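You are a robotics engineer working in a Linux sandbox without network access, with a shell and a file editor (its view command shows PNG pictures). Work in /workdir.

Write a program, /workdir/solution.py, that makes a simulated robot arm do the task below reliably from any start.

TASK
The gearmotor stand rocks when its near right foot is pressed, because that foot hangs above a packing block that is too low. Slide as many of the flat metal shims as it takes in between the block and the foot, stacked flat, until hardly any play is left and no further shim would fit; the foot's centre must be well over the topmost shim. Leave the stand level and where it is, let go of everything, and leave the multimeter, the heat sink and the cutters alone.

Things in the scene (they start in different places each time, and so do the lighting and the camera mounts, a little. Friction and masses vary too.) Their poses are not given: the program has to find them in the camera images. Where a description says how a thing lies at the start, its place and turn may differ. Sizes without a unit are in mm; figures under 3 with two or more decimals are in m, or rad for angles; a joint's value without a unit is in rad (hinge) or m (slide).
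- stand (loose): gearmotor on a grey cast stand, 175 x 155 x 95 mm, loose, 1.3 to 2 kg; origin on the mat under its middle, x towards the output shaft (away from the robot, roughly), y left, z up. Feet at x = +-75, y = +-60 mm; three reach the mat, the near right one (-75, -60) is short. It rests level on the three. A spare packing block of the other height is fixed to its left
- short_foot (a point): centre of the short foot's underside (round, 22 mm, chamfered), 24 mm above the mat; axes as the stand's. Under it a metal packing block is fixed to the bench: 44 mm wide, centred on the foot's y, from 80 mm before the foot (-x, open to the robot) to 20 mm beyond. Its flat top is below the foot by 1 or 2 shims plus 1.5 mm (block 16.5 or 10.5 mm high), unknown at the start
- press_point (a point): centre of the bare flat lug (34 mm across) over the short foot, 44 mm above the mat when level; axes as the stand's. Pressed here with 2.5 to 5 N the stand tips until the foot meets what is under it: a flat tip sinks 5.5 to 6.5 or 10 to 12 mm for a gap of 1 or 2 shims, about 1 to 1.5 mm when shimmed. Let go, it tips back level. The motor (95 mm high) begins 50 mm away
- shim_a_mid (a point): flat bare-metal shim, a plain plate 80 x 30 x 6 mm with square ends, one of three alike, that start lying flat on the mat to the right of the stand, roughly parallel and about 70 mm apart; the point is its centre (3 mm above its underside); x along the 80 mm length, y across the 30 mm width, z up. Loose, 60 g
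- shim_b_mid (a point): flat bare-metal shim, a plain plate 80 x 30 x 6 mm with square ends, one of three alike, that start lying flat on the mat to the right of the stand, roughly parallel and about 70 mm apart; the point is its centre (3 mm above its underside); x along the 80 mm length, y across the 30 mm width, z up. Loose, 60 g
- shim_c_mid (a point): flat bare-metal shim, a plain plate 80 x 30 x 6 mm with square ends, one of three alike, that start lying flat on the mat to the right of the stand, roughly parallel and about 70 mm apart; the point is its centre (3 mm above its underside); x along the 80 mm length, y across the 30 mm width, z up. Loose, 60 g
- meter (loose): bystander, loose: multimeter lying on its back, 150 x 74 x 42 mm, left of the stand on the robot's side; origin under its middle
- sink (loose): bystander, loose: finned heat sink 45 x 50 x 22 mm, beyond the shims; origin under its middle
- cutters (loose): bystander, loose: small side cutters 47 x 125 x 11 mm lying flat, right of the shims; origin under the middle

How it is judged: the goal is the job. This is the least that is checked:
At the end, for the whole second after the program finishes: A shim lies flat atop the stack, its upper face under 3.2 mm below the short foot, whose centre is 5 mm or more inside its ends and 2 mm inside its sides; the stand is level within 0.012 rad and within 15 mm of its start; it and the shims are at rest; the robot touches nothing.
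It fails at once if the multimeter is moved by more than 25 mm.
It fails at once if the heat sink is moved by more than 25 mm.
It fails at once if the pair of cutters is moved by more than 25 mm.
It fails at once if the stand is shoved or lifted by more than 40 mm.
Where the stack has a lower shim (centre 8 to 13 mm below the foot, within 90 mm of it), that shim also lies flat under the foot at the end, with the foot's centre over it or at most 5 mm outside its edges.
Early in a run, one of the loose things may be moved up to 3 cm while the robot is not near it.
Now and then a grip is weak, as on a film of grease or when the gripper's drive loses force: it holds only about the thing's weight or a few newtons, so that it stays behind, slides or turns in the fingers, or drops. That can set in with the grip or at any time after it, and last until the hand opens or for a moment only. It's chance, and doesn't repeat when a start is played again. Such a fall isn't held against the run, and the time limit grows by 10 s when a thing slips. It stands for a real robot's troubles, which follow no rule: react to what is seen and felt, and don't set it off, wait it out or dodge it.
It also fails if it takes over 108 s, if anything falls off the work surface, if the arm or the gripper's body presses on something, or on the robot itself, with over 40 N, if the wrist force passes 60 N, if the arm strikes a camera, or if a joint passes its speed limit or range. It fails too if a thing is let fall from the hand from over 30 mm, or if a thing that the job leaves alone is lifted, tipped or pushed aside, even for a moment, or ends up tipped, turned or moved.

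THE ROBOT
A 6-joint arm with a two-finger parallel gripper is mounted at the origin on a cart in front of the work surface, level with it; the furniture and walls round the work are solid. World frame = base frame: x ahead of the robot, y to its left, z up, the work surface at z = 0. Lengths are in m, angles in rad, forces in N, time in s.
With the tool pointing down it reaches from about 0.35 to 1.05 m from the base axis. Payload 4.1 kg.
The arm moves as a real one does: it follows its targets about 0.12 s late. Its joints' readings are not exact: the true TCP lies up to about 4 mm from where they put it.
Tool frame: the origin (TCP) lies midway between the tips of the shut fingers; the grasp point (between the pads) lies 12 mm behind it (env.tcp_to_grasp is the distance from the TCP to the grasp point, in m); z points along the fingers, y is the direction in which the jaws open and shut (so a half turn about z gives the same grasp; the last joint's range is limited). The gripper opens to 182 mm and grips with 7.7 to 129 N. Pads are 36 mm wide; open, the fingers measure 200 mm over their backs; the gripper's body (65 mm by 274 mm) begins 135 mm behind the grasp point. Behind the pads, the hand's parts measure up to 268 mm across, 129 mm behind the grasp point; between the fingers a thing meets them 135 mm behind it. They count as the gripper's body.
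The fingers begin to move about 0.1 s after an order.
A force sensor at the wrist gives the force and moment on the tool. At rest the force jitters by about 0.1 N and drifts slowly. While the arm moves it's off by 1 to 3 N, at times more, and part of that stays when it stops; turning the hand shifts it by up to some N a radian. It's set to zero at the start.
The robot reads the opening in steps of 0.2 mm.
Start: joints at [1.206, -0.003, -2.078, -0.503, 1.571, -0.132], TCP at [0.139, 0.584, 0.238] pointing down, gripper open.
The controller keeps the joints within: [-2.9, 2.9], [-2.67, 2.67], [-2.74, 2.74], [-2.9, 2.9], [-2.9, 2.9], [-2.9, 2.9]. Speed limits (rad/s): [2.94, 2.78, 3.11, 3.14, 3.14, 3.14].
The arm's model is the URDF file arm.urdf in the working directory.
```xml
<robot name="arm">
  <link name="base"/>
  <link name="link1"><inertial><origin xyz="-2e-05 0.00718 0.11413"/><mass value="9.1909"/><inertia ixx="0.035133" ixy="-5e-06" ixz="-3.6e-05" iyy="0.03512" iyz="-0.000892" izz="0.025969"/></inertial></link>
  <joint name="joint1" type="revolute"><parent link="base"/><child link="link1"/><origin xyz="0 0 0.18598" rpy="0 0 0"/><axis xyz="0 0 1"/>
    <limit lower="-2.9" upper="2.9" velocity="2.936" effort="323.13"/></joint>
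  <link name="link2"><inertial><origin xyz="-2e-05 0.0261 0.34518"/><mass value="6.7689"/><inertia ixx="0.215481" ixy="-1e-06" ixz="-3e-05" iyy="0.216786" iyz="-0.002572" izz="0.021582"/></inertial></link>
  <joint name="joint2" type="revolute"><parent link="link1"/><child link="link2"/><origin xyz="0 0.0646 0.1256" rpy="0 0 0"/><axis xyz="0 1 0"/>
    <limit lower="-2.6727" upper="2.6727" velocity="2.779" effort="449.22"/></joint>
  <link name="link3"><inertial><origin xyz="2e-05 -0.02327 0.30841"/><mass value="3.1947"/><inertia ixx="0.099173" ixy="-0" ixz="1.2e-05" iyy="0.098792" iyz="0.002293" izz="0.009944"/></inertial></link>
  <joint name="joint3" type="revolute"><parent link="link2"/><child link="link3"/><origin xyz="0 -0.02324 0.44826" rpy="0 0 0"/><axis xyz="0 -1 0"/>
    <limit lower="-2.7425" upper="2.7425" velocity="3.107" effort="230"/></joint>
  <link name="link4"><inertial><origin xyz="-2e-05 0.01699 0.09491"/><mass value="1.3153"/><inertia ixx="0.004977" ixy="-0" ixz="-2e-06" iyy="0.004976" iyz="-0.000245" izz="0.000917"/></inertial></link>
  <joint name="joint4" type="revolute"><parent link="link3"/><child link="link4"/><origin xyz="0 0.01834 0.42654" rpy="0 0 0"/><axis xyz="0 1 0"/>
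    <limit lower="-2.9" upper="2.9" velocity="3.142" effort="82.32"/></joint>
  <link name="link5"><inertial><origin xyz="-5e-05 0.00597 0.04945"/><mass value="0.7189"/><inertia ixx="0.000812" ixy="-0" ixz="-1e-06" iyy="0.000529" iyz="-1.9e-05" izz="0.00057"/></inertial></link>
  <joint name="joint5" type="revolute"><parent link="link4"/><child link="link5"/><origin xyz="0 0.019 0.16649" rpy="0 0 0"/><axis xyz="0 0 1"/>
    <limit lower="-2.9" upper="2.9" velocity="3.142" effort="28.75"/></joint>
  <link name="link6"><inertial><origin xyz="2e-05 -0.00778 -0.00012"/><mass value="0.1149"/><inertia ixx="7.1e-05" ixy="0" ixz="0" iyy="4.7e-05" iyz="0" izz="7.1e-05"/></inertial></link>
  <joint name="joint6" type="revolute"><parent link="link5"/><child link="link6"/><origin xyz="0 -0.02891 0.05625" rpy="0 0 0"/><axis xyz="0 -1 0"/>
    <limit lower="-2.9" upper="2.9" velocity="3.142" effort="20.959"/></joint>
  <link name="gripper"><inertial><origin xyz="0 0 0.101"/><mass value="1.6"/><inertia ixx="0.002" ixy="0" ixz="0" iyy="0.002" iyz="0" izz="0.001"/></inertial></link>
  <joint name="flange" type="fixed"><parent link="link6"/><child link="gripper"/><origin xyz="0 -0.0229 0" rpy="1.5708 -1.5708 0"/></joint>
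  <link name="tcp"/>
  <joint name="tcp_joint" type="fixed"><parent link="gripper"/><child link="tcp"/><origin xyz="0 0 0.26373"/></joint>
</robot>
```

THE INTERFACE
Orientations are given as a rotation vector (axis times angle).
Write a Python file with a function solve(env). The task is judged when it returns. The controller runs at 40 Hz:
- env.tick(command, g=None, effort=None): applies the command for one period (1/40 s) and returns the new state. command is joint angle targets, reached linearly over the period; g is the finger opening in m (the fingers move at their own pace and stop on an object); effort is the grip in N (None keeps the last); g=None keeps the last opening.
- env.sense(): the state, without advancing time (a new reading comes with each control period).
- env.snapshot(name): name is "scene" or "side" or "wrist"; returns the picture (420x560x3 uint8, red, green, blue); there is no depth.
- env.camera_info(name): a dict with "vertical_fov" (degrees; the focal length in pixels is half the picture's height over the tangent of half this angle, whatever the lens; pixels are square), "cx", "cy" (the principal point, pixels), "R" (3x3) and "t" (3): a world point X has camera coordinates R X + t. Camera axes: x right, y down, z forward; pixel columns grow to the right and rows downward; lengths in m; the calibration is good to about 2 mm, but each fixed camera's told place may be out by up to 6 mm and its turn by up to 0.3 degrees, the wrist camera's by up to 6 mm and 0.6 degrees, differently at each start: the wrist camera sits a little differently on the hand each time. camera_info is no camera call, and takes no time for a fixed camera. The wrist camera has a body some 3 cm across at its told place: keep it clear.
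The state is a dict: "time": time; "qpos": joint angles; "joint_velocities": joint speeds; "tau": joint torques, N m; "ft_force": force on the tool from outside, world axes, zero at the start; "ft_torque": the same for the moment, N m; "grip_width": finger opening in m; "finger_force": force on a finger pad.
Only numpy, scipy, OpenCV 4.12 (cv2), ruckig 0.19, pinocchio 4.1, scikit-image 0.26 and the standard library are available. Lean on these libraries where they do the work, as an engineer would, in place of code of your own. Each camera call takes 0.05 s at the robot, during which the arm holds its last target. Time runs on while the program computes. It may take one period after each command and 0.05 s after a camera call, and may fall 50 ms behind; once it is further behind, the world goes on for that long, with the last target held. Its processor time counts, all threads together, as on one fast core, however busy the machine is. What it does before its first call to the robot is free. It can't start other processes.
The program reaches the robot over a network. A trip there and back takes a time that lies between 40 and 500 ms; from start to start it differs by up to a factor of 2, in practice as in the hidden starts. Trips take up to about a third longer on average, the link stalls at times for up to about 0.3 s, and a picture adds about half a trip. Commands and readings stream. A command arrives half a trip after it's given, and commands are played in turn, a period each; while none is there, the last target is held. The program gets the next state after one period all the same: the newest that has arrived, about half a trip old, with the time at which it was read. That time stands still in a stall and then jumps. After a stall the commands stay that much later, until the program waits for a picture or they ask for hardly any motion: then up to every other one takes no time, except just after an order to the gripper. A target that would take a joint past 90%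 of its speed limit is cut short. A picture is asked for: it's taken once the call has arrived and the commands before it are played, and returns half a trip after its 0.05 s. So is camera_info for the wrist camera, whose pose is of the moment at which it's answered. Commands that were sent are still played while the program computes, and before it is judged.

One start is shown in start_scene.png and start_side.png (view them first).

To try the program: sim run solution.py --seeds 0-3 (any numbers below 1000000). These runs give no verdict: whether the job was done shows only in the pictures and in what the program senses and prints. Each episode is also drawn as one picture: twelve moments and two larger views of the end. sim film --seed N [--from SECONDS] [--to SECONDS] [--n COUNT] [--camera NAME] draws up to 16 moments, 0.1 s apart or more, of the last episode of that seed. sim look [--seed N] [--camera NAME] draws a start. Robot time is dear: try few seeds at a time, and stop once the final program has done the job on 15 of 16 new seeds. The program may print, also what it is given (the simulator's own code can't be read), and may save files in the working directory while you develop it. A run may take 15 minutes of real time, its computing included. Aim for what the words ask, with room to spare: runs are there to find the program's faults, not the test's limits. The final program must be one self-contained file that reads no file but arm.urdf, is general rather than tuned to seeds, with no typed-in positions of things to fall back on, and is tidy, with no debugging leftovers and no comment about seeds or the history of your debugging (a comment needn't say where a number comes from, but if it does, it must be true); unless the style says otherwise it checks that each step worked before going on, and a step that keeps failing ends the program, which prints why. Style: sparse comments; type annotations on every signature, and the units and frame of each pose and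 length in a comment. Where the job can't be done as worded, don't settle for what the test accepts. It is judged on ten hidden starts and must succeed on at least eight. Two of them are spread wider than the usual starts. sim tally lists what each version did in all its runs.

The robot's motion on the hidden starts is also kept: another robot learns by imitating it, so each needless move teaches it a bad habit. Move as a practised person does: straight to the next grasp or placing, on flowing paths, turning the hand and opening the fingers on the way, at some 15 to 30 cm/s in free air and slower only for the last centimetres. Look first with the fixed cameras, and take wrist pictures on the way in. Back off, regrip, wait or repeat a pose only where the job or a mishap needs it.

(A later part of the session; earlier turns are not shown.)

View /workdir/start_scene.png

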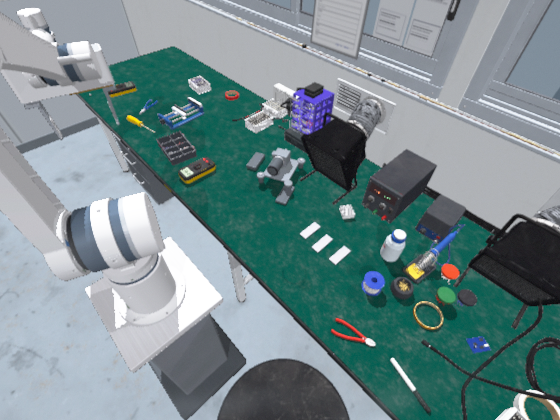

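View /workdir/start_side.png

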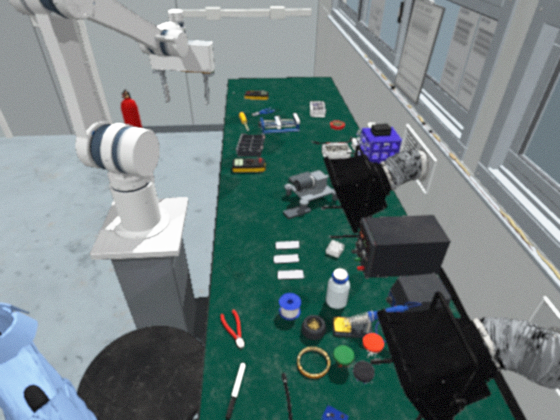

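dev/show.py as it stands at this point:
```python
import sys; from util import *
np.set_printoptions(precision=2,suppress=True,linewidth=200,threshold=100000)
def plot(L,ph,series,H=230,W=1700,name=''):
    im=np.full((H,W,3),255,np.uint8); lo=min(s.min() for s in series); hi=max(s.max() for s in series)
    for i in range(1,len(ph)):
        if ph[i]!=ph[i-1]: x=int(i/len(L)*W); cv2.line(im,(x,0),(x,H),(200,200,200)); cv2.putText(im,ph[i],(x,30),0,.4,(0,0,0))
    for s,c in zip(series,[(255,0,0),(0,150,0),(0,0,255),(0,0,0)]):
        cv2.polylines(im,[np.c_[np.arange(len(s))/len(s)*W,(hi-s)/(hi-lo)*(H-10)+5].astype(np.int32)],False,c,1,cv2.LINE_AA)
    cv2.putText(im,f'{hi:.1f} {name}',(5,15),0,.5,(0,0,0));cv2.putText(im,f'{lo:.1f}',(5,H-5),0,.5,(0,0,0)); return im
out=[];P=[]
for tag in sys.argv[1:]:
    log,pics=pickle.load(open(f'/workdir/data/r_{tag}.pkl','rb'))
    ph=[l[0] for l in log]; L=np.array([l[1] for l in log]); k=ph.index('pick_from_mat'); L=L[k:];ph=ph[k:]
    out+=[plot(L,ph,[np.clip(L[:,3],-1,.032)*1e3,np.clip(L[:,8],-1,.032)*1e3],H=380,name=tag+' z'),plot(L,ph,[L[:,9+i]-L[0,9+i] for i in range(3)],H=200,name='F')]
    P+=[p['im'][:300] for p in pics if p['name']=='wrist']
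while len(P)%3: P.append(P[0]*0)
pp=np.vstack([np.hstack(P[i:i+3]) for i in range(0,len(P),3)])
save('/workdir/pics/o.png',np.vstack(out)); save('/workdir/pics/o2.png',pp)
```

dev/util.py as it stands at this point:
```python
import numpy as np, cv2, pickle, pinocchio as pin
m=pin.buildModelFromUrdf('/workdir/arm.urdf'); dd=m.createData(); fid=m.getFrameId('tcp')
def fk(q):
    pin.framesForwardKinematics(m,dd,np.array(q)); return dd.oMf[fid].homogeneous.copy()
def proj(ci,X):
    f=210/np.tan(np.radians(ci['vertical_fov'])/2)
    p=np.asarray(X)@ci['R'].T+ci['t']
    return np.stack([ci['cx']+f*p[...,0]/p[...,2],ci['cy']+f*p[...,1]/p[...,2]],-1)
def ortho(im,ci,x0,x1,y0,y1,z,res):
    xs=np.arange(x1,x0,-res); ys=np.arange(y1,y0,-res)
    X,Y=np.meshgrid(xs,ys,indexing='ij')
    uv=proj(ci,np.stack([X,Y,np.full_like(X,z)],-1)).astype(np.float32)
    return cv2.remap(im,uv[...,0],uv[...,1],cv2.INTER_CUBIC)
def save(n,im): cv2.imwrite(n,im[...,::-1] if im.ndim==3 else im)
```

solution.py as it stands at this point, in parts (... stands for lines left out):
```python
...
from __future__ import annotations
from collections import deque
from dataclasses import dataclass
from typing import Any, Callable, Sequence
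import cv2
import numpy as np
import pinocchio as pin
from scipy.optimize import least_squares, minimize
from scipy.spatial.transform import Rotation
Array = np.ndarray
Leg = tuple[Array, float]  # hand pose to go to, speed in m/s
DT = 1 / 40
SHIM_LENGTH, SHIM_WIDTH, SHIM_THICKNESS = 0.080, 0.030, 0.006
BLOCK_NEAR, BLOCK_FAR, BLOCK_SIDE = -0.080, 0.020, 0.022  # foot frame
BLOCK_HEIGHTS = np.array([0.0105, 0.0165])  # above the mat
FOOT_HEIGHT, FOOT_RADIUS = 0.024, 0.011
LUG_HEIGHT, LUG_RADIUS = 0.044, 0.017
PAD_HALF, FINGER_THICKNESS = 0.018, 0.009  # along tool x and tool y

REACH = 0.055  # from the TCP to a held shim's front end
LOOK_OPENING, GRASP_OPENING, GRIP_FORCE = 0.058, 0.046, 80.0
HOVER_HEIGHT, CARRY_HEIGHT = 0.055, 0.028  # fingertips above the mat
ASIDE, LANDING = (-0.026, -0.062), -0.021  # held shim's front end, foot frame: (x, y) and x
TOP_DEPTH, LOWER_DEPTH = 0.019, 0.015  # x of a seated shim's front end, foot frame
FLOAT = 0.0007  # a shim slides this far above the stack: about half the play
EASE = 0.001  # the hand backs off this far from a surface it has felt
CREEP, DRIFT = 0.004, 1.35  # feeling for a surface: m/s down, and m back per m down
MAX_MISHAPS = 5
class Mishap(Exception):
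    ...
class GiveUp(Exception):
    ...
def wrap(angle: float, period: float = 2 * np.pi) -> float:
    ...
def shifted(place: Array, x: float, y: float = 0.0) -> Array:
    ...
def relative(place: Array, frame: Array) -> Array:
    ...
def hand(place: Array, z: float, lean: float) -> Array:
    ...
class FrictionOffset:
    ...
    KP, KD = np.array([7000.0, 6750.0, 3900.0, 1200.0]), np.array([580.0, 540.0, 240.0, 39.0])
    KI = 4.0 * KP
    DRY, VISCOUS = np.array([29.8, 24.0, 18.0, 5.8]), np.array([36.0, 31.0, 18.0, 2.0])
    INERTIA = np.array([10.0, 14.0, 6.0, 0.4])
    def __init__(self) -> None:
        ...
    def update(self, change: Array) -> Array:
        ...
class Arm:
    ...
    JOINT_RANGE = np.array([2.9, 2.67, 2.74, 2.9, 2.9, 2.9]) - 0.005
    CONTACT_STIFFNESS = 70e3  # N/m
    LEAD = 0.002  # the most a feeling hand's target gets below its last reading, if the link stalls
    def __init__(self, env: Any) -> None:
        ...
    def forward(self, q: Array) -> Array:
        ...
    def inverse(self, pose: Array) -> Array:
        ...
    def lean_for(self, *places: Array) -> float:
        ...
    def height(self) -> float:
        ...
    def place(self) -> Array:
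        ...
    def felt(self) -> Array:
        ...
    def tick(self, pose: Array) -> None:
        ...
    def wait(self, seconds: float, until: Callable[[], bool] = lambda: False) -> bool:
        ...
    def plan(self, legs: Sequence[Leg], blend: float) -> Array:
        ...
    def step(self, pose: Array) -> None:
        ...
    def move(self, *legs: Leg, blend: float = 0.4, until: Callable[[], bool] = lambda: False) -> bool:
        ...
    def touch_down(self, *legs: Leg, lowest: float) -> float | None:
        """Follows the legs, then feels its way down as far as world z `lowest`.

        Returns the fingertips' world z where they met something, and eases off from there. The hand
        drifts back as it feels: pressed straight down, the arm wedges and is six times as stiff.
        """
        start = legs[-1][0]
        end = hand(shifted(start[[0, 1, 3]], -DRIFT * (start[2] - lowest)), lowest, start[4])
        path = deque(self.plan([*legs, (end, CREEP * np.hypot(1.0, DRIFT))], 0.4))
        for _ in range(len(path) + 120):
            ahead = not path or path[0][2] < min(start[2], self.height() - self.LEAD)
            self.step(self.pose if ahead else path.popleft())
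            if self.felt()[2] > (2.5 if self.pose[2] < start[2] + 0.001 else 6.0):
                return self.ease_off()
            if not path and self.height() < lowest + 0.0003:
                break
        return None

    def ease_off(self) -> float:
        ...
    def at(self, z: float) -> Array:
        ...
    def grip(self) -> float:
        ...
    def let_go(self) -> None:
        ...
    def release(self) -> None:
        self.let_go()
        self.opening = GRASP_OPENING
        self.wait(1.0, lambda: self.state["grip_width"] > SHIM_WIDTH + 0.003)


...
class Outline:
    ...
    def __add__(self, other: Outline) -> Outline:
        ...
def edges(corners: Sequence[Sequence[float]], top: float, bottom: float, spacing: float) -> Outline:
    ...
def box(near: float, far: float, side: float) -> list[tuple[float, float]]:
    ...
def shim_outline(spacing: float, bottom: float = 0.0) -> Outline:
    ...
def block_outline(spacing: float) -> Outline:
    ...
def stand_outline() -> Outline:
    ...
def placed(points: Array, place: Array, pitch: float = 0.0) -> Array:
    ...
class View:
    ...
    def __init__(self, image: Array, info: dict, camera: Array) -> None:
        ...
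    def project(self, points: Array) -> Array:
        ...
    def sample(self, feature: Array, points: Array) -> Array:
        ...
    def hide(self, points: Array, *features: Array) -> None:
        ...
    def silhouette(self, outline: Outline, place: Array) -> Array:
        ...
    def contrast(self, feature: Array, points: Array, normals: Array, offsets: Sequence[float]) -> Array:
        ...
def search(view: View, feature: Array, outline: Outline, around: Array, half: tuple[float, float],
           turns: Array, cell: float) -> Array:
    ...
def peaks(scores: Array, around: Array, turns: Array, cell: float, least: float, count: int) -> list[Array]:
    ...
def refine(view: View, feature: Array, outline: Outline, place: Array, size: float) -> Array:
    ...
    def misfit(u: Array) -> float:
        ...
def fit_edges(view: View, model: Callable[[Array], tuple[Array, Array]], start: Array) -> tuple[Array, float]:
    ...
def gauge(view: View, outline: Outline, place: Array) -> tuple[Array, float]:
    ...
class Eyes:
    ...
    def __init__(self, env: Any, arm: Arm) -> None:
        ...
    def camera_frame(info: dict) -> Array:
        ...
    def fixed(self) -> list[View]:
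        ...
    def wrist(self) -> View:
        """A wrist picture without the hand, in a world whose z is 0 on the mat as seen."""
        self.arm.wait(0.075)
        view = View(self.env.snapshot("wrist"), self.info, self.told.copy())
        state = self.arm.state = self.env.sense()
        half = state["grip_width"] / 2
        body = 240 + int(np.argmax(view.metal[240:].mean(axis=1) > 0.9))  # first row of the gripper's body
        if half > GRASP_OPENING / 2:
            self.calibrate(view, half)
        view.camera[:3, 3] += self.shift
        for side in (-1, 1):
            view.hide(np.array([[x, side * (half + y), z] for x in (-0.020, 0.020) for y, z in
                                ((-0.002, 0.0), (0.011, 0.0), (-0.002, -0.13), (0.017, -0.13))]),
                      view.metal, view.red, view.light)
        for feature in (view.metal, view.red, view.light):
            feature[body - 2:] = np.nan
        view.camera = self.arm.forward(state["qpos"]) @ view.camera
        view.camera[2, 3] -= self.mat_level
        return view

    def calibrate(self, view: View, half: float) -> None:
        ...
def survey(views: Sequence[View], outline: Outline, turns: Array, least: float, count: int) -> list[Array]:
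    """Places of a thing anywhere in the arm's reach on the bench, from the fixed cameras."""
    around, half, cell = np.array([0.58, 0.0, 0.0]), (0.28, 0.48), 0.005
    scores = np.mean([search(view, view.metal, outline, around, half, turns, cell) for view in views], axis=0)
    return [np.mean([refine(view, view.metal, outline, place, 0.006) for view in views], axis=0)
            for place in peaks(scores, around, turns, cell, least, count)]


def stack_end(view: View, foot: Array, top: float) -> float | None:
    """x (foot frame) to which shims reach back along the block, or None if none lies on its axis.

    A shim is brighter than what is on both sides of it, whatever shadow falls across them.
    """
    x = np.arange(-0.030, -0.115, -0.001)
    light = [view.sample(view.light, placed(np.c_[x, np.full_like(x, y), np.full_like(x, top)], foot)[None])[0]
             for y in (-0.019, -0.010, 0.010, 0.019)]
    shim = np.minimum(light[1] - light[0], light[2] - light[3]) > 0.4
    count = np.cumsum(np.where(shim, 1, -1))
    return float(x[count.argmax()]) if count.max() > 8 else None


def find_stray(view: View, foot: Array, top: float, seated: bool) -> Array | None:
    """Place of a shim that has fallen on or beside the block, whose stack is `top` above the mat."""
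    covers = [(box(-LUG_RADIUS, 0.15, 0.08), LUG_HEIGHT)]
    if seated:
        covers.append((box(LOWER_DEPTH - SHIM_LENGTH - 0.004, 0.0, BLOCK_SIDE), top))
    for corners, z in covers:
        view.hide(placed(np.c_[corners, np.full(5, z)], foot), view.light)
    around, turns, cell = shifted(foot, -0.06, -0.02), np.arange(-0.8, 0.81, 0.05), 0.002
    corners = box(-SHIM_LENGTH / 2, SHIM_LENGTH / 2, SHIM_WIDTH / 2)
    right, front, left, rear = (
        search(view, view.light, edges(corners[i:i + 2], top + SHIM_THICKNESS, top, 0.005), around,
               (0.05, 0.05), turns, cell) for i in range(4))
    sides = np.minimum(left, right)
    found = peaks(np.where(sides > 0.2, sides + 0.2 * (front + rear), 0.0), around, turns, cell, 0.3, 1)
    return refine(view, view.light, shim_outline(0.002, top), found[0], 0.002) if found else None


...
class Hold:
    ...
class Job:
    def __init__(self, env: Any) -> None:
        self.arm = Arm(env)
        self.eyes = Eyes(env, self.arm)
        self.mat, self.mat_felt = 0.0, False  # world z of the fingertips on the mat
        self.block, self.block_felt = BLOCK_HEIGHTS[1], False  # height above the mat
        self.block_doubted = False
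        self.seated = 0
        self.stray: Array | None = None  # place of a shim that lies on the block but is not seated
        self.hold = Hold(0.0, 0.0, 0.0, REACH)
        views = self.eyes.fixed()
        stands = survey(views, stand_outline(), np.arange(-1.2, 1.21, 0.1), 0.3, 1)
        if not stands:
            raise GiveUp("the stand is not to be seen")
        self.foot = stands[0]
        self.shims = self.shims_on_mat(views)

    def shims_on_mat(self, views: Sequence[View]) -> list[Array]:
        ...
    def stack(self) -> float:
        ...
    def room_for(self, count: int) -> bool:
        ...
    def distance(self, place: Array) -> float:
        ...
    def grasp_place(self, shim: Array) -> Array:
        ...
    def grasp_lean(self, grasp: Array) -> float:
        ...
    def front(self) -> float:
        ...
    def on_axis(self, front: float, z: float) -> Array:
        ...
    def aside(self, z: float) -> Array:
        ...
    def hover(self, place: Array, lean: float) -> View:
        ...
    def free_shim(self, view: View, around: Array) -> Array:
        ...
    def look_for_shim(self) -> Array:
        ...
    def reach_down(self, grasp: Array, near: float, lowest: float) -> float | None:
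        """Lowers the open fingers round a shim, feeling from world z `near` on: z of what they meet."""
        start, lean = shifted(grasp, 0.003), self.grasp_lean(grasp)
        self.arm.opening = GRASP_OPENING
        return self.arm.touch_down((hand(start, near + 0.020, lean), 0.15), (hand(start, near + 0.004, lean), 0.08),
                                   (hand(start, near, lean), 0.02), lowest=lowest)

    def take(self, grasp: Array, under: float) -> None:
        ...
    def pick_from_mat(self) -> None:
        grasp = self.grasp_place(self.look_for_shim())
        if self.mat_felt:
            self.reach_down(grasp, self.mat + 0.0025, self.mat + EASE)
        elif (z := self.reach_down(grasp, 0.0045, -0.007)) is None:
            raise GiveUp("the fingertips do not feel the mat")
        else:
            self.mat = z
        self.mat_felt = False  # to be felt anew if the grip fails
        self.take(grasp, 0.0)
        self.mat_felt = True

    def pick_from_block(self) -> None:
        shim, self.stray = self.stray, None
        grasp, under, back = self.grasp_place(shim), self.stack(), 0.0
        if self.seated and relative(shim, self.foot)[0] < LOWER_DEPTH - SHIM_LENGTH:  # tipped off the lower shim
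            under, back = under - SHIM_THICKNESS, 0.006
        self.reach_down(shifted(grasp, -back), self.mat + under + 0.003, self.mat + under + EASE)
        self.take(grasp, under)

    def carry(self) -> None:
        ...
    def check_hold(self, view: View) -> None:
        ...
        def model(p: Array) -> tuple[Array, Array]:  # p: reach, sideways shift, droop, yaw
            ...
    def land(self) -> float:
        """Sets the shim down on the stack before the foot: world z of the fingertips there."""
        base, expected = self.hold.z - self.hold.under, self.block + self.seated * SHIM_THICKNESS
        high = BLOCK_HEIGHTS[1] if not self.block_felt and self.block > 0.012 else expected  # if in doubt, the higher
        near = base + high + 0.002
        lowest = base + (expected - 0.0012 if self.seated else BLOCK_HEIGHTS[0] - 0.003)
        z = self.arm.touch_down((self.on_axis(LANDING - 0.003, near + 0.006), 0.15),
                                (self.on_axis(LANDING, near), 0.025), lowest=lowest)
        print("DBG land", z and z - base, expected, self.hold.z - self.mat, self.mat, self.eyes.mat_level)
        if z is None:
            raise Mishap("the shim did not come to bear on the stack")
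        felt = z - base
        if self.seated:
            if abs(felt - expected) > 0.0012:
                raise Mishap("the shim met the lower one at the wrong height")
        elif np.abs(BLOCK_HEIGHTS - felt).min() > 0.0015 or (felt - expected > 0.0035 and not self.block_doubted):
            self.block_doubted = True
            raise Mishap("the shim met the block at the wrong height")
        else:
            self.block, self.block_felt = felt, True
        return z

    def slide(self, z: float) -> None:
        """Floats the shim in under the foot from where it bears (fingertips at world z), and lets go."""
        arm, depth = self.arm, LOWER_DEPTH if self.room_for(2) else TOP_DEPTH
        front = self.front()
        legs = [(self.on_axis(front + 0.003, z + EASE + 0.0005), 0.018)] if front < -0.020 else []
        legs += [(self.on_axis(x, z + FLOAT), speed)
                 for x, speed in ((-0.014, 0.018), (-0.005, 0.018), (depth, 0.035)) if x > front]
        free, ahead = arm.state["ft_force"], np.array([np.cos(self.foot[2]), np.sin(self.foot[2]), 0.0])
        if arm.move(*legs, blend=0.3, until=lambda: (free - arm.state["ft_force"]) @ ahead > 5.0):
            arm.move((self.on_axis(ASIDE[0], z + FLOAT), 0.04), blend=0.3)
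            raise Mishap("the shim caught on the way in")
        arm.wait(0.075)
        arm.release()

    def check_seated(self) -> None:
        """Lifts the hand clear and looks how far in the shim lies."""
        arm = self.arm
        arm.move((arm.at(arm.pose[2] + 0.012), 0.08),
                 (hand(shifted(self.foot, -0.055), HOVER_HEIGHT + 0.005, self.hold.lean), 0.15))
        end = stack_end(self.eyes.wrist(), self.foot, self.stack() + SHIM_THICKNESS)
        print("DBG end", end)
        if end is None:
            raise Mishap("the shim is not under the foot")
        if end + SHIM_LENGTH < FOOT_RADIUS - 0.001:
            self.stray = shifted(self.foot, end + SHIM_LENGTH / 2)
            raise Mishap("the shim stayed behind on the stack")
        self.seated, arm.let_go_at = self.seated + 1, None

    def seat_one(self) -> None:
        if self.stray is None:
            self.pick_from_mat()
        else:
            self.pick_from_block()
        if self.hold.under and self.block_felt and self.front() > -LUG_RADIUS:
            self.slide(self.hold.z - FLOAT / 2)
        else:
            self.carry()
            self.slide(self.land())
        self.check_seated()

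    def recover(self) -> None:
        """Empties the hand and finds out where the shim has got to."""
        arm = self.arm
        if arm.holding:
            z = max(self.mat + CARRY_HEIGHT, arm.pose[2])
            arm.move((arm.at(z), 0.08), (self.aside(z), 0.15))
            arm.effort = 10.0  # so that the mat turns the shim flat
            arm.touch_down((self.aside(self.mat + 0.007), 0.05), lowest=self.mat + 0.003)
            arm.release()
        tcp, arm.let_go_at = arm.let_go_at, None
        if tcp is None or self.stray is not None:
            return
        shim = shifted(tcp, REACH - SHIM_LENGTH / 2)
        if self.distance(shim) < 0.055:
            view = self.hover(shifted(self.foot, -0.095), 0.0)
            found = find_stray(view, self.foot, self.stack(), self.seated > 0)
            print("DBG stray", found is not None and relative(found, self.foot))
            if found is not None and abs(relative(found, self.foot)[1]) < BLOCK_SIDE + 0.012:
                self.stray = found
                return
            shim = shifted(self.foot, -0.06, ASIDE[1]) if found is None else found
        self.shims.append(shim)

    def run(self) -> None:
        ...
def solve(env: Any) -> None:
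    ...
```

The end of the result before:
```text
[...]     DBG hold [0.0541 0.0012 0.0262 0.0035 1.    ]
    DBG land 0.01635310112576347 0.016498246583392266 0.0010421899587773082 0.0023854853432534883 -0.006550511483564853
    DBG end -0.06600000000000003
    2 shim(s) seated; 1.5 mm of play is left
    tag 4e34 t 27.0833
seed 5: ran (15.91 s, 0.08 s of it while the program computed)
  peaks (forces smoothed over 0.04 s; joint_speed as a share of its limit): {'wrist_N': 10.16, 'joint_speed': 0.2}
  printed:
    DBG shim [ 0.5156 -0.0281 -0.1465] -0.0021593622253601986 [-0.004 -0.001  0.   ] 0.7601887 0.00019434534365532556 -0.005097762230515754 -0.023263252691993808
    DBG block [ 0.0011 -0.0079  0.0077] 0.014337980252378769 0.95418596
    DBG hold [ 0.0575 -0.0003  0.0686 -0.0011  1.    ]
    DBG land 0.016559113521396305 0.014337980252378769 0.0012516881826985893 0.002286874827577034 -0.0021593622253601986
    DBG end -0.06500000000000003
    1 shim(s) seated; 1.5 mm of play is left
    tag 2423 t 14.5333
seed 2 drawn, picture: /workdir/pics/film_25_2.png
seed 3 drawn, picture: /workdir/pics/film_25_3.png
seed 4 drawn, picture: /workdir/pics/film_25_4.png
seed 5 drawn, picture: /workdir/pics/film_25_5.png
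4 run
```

```bash
cd /workdir/dev; python show.py e639 898f 2423
```

View /workdir/pics/o.png

View /workdir/pics/o2.png

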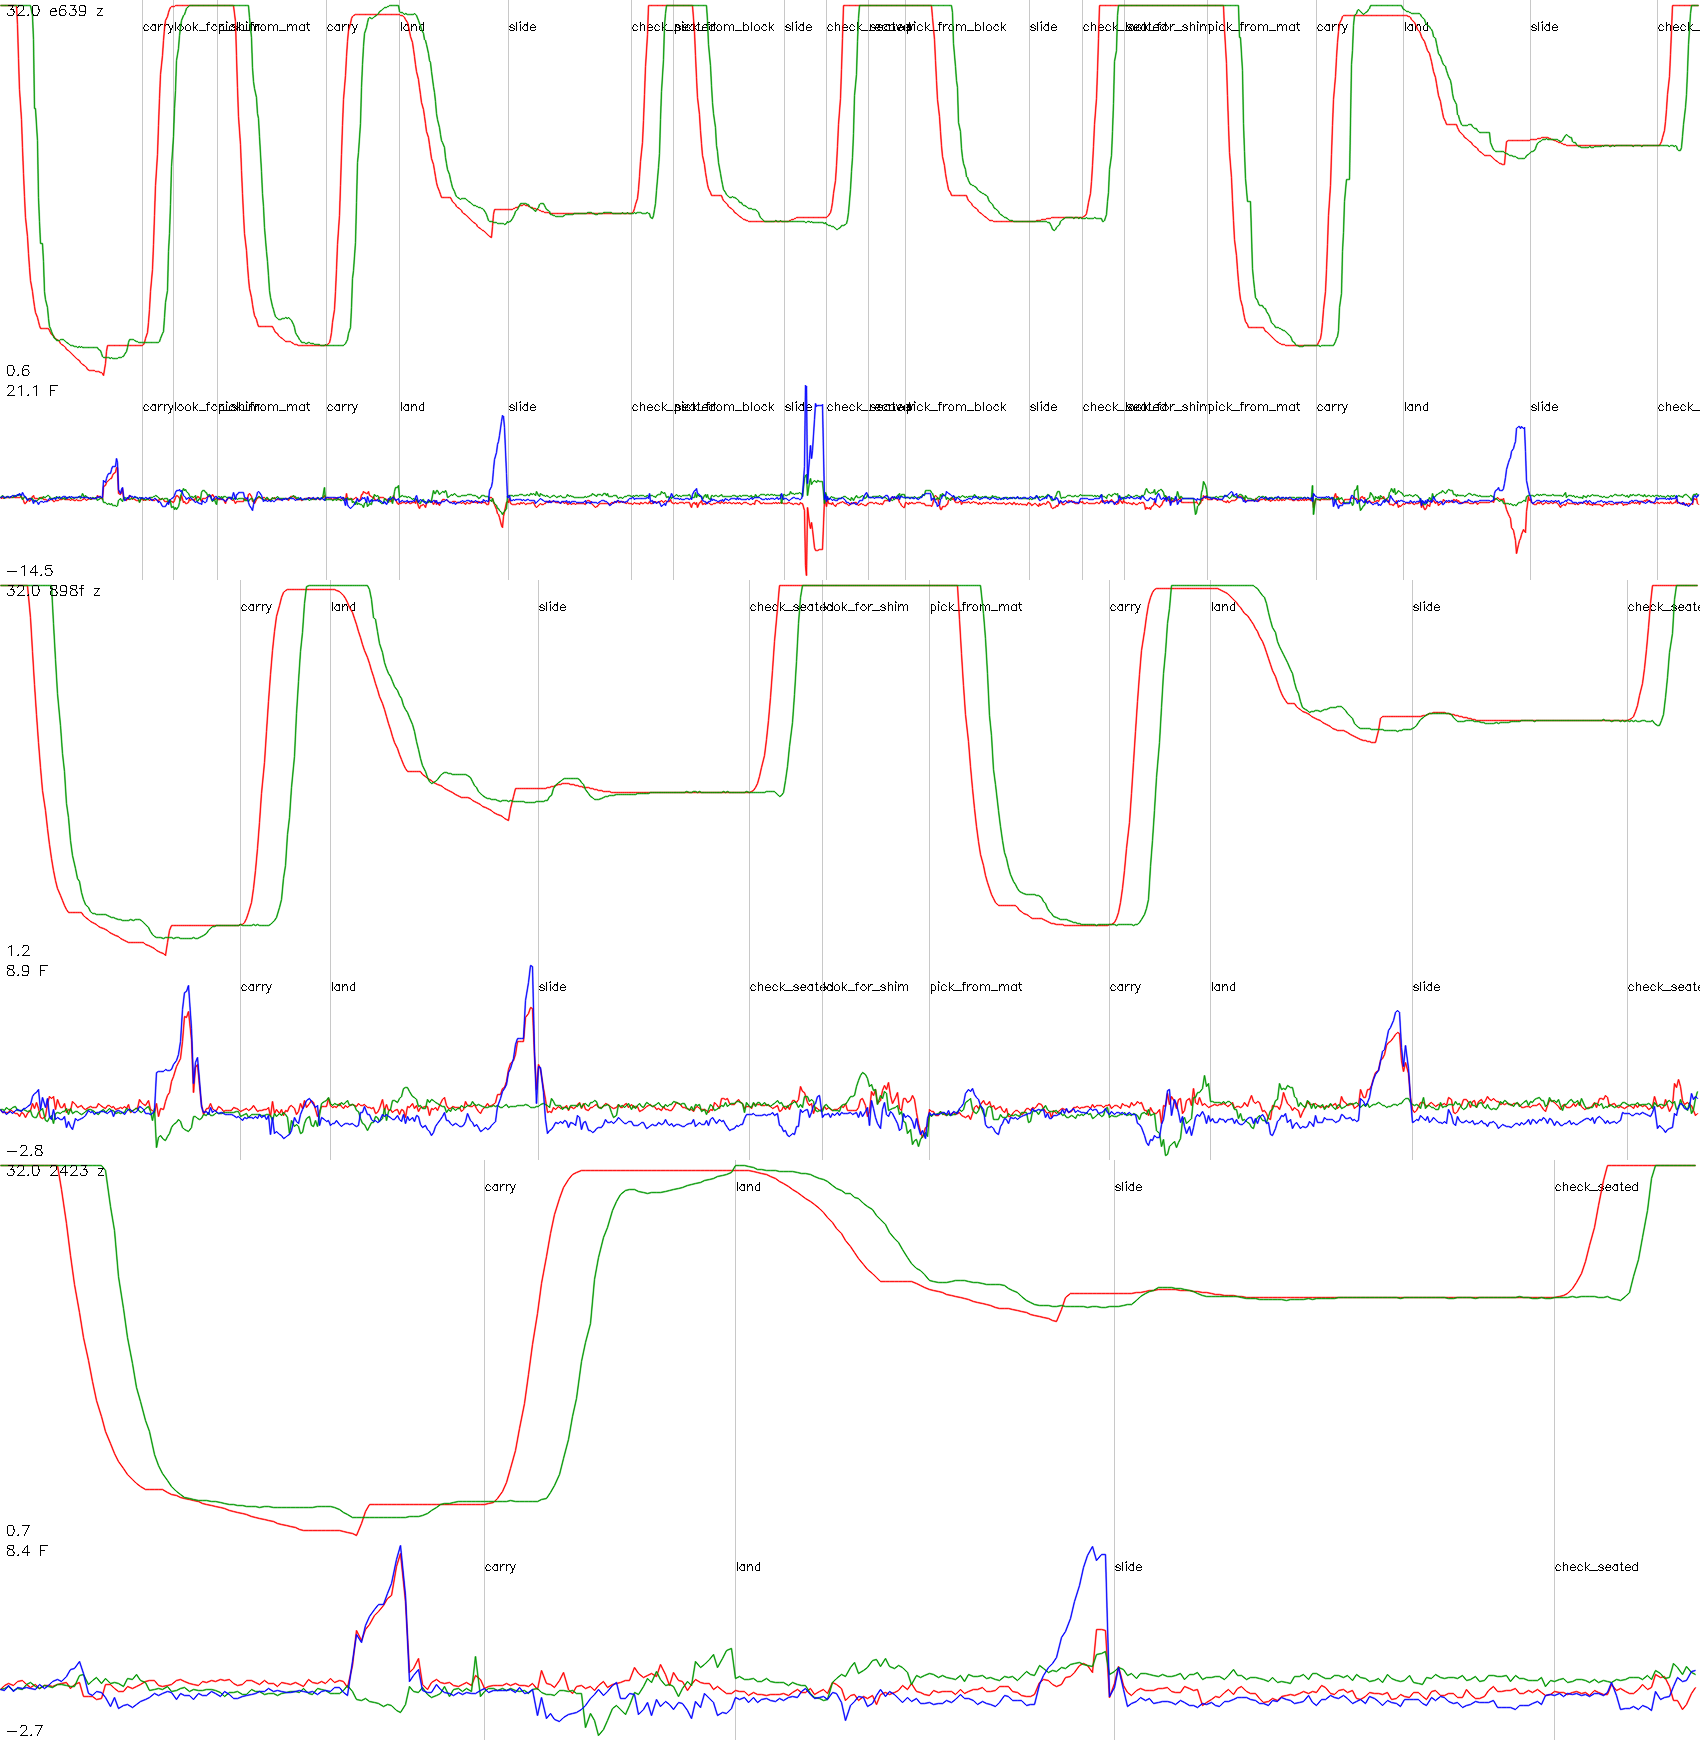

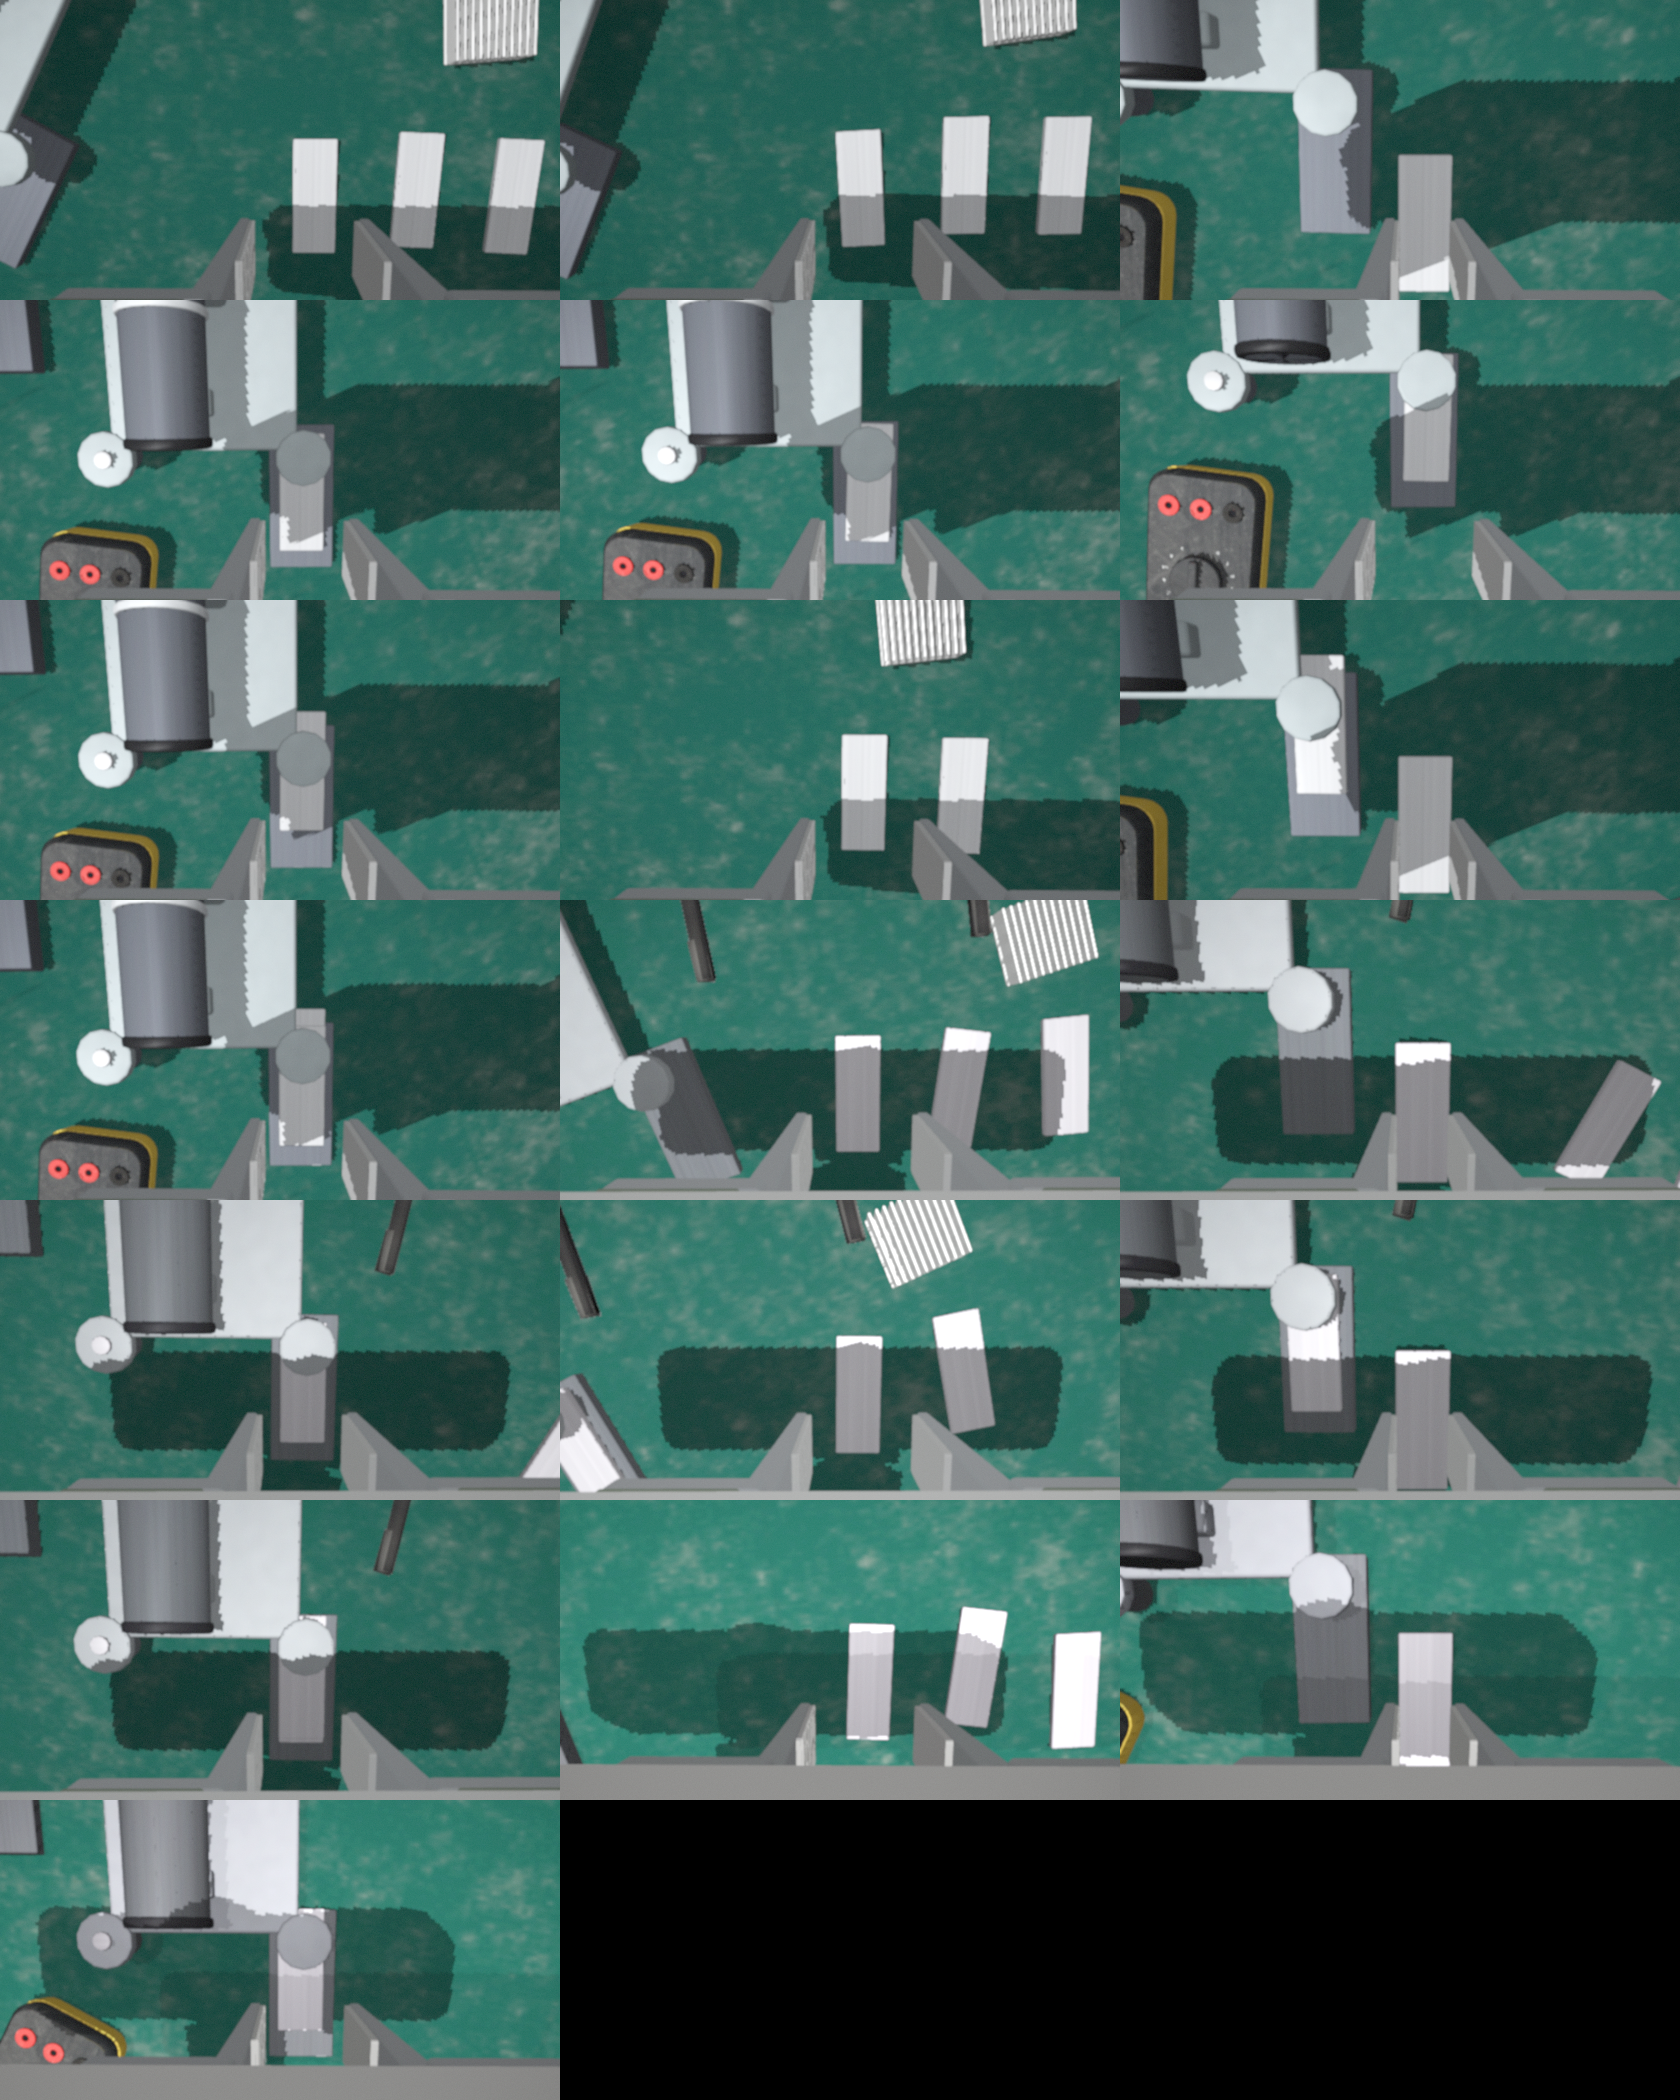

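```bash
cd /workdir; python - <<'E'
s=open('solution.py').read()
def rep(a,b):
    global s
    assert s.count(a)==1,(s.count(a),a); s=s.replace(a,b)
def between(a,b,new):
    global s
    i=s.index(a); j=s.index(b,i); s=s[:i]+new+s[j:]
between("def stack_end(","def find_stray(",'''def stack_end(view: View, foot: Array, top: float) -> float | None:
    """x (foot frame) to which shims `top` above the mat reach back along the block; None if none is there.

    It follows their side edges, which a shadow across the block does not mimic as it does an end.
    """
    x = np.arange(-0.028, -0.115, -0.001)
    evidence = []
    for middle in np.arange(-0.004, 0.0041, 0.001):
        sides = [view.contrast(view.light, placed(np.c_[x, np.full_like(x, middle + side * SHIM_WIDTH / 2),
                                                        np.full_like(x, top)], foot),
                               placed(np.array([0.0, side, 0.0]), foot * [0, 0, 1]), [0.0015, 0.0022])
                 for side in (-1, 1)]
        evidence.append(np.cumsum(np.clip(sides, 0.0, 1.0).mean(axis=0) - 0.42))
    best = max(evidence, key=np.max)
    return float(x[best.argmax()]) if best.max() > 3.0 else None


''')
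between("        if end + SHIM_LENGTH < FOOT_RADIUS","            self.stray = shifted",'''        if end < (self.stack_end - 0.0035 if self.seated else FOOT_RADIUS - SHIM_LENGTH - 0.0015):
''')
rep("        self.seated, arm.let_go_at = self.seated + 1, None\n","        self.seated, self.stack_end, arm.let_go_at = self.seated + 1, end, None\n")
rep("        self.seated = 0\n","        self.seated, self.stack_end = 0, 0.0  # shims in place, and x of their near end in the foot frame\n")
rep("relative(shim, self.foot)[0] < LOWER_DEPTH - SHIM_LENGTH:","relative(shim, self.foot)[0] < self.stack_end:")
rep("top: float, seated: bool) -> Array | None:","top: float, end: float) -> Array | None:")
rep('''whose stack is `top` above the mat."""
    covers = [(box(-LUG_RADIUS, 0.15, 0.08), LUG_HEIGHT)]
    if seated:
        covers.append((box(LOWER_DEPTH - SHIM_LENGTH - 0.004, 0.0, BLOCK_SIDE), top))
    for corners, z in covers:
''','''other than the stack's own.

    The stack is `top` above the mat and reaches back to x = `end`, foot frame.
    """
    for corners, z in ((box(-LUG_RADIUS, 0.15, 0.08), LUG_HEIGHT), (box(end - 0.003, 0.0, BLOCK_SIDE), top)):
''')
rep("self.stack(), self.seated > 0)","self.stack(), self.stack_end)")
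rep("felt - expected > 0.0035","felt - expected > 0.004")
rep("self.slide(self.hold.z - FLOAT / 2)","self.slide(self.hold.z)")
between("        legs = [(self.on_axis(front + 0.003","        free, ahead",'''        legs = [(self.on_axis(front + 0.003, z + EASE + 0.0005), 0.02) if front < -0.020
                else (self.on_axis(front, z + FLOAT), 0.003)]
        legs += [(self.on_axis(x, z + FLOAT), speed)
                 for x, speed in ((-0.014, 0.02), (-0.006, 0.02), (depth, 0.045)) if x > front]
''')
rep('''        self.opening = GRASP_OPENING
        self.wait(1.0''','''        self.opening = RELEASE_OPENING
        self.wait(1.0''')
rep("LOOK_OPENING, GRASP_OPENING, GRIP_FORCE = 0.058, 0.046, 80.0","LOOK_OPENING, GRASP_OPENING, RELEASE_OPENING = 0.058, 0.046, 0.044\nGRIP_FORCE = 80.0")
s=s.replace("LOOK_OPENING, GRASP_OPENING, RELEASE_OPENING = 0.058, 0.046, 0.044","LOOK_OPENING, GRASP_OPENING = 0.058, 0.046").replace("RELEASE_OPENING","GRASP_OPENING")
rep("if half > GRASP_OPENING / 2:","if half > LOOK_OPENING / 2 - 0.002:")
rep("self.mat + 0.0025, self.mat + EASE)","self.mat + EASE, self.mat + EASE)")
rep('''        start, lean = shifted(grasp, 0.003), self.grasp_lean(grasp)''','''        start, lean = shifted(grasp, DRIFT * min(near - lowest, 0.003)), self.grasp_lean(grasp)''')
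rep("self.height() < lowest + 0.0003","self.height() < lowest + 0.0005")
open('solution.py','w').write(s)
E
cat > dev/g.py <<'E'
import sys,glob; sys.path.insert(0,'/workdir')
from util import *
from solution import *
for f in sorted(glob.glob('/workdir/data/r_*.pkl')):
    log,pics=pickle.load(open(f,'rb')); out=[]
    for w in pics:
        if w['phase'] in('check_seated','depth_reached') and 'cam' in w:
            v=View(w['im'],w['info'],w['cam']); v.light[np.isnan(w['metal'])]=np.nan
            out.append([round(1000*(stack_end(v,w['foot'],t) or 0)) for t in (.0165,.0225)])
    print(f[-8:-4],out)
E
cd dev; python g.py
```

```text
2423 [[-65, -64]]
4e34 [[-67, -66], [-67, -66]]
898f [[-67, -65], [-67, -65]]
9c33 []
cedf [[-67, -65], [-67, -65]]
d401 [[-66, -64]]
e639 [[-70, -68], [-63, -61], [-54, -52], [-66, -64]]
eec1 [[-64, -62]]
```

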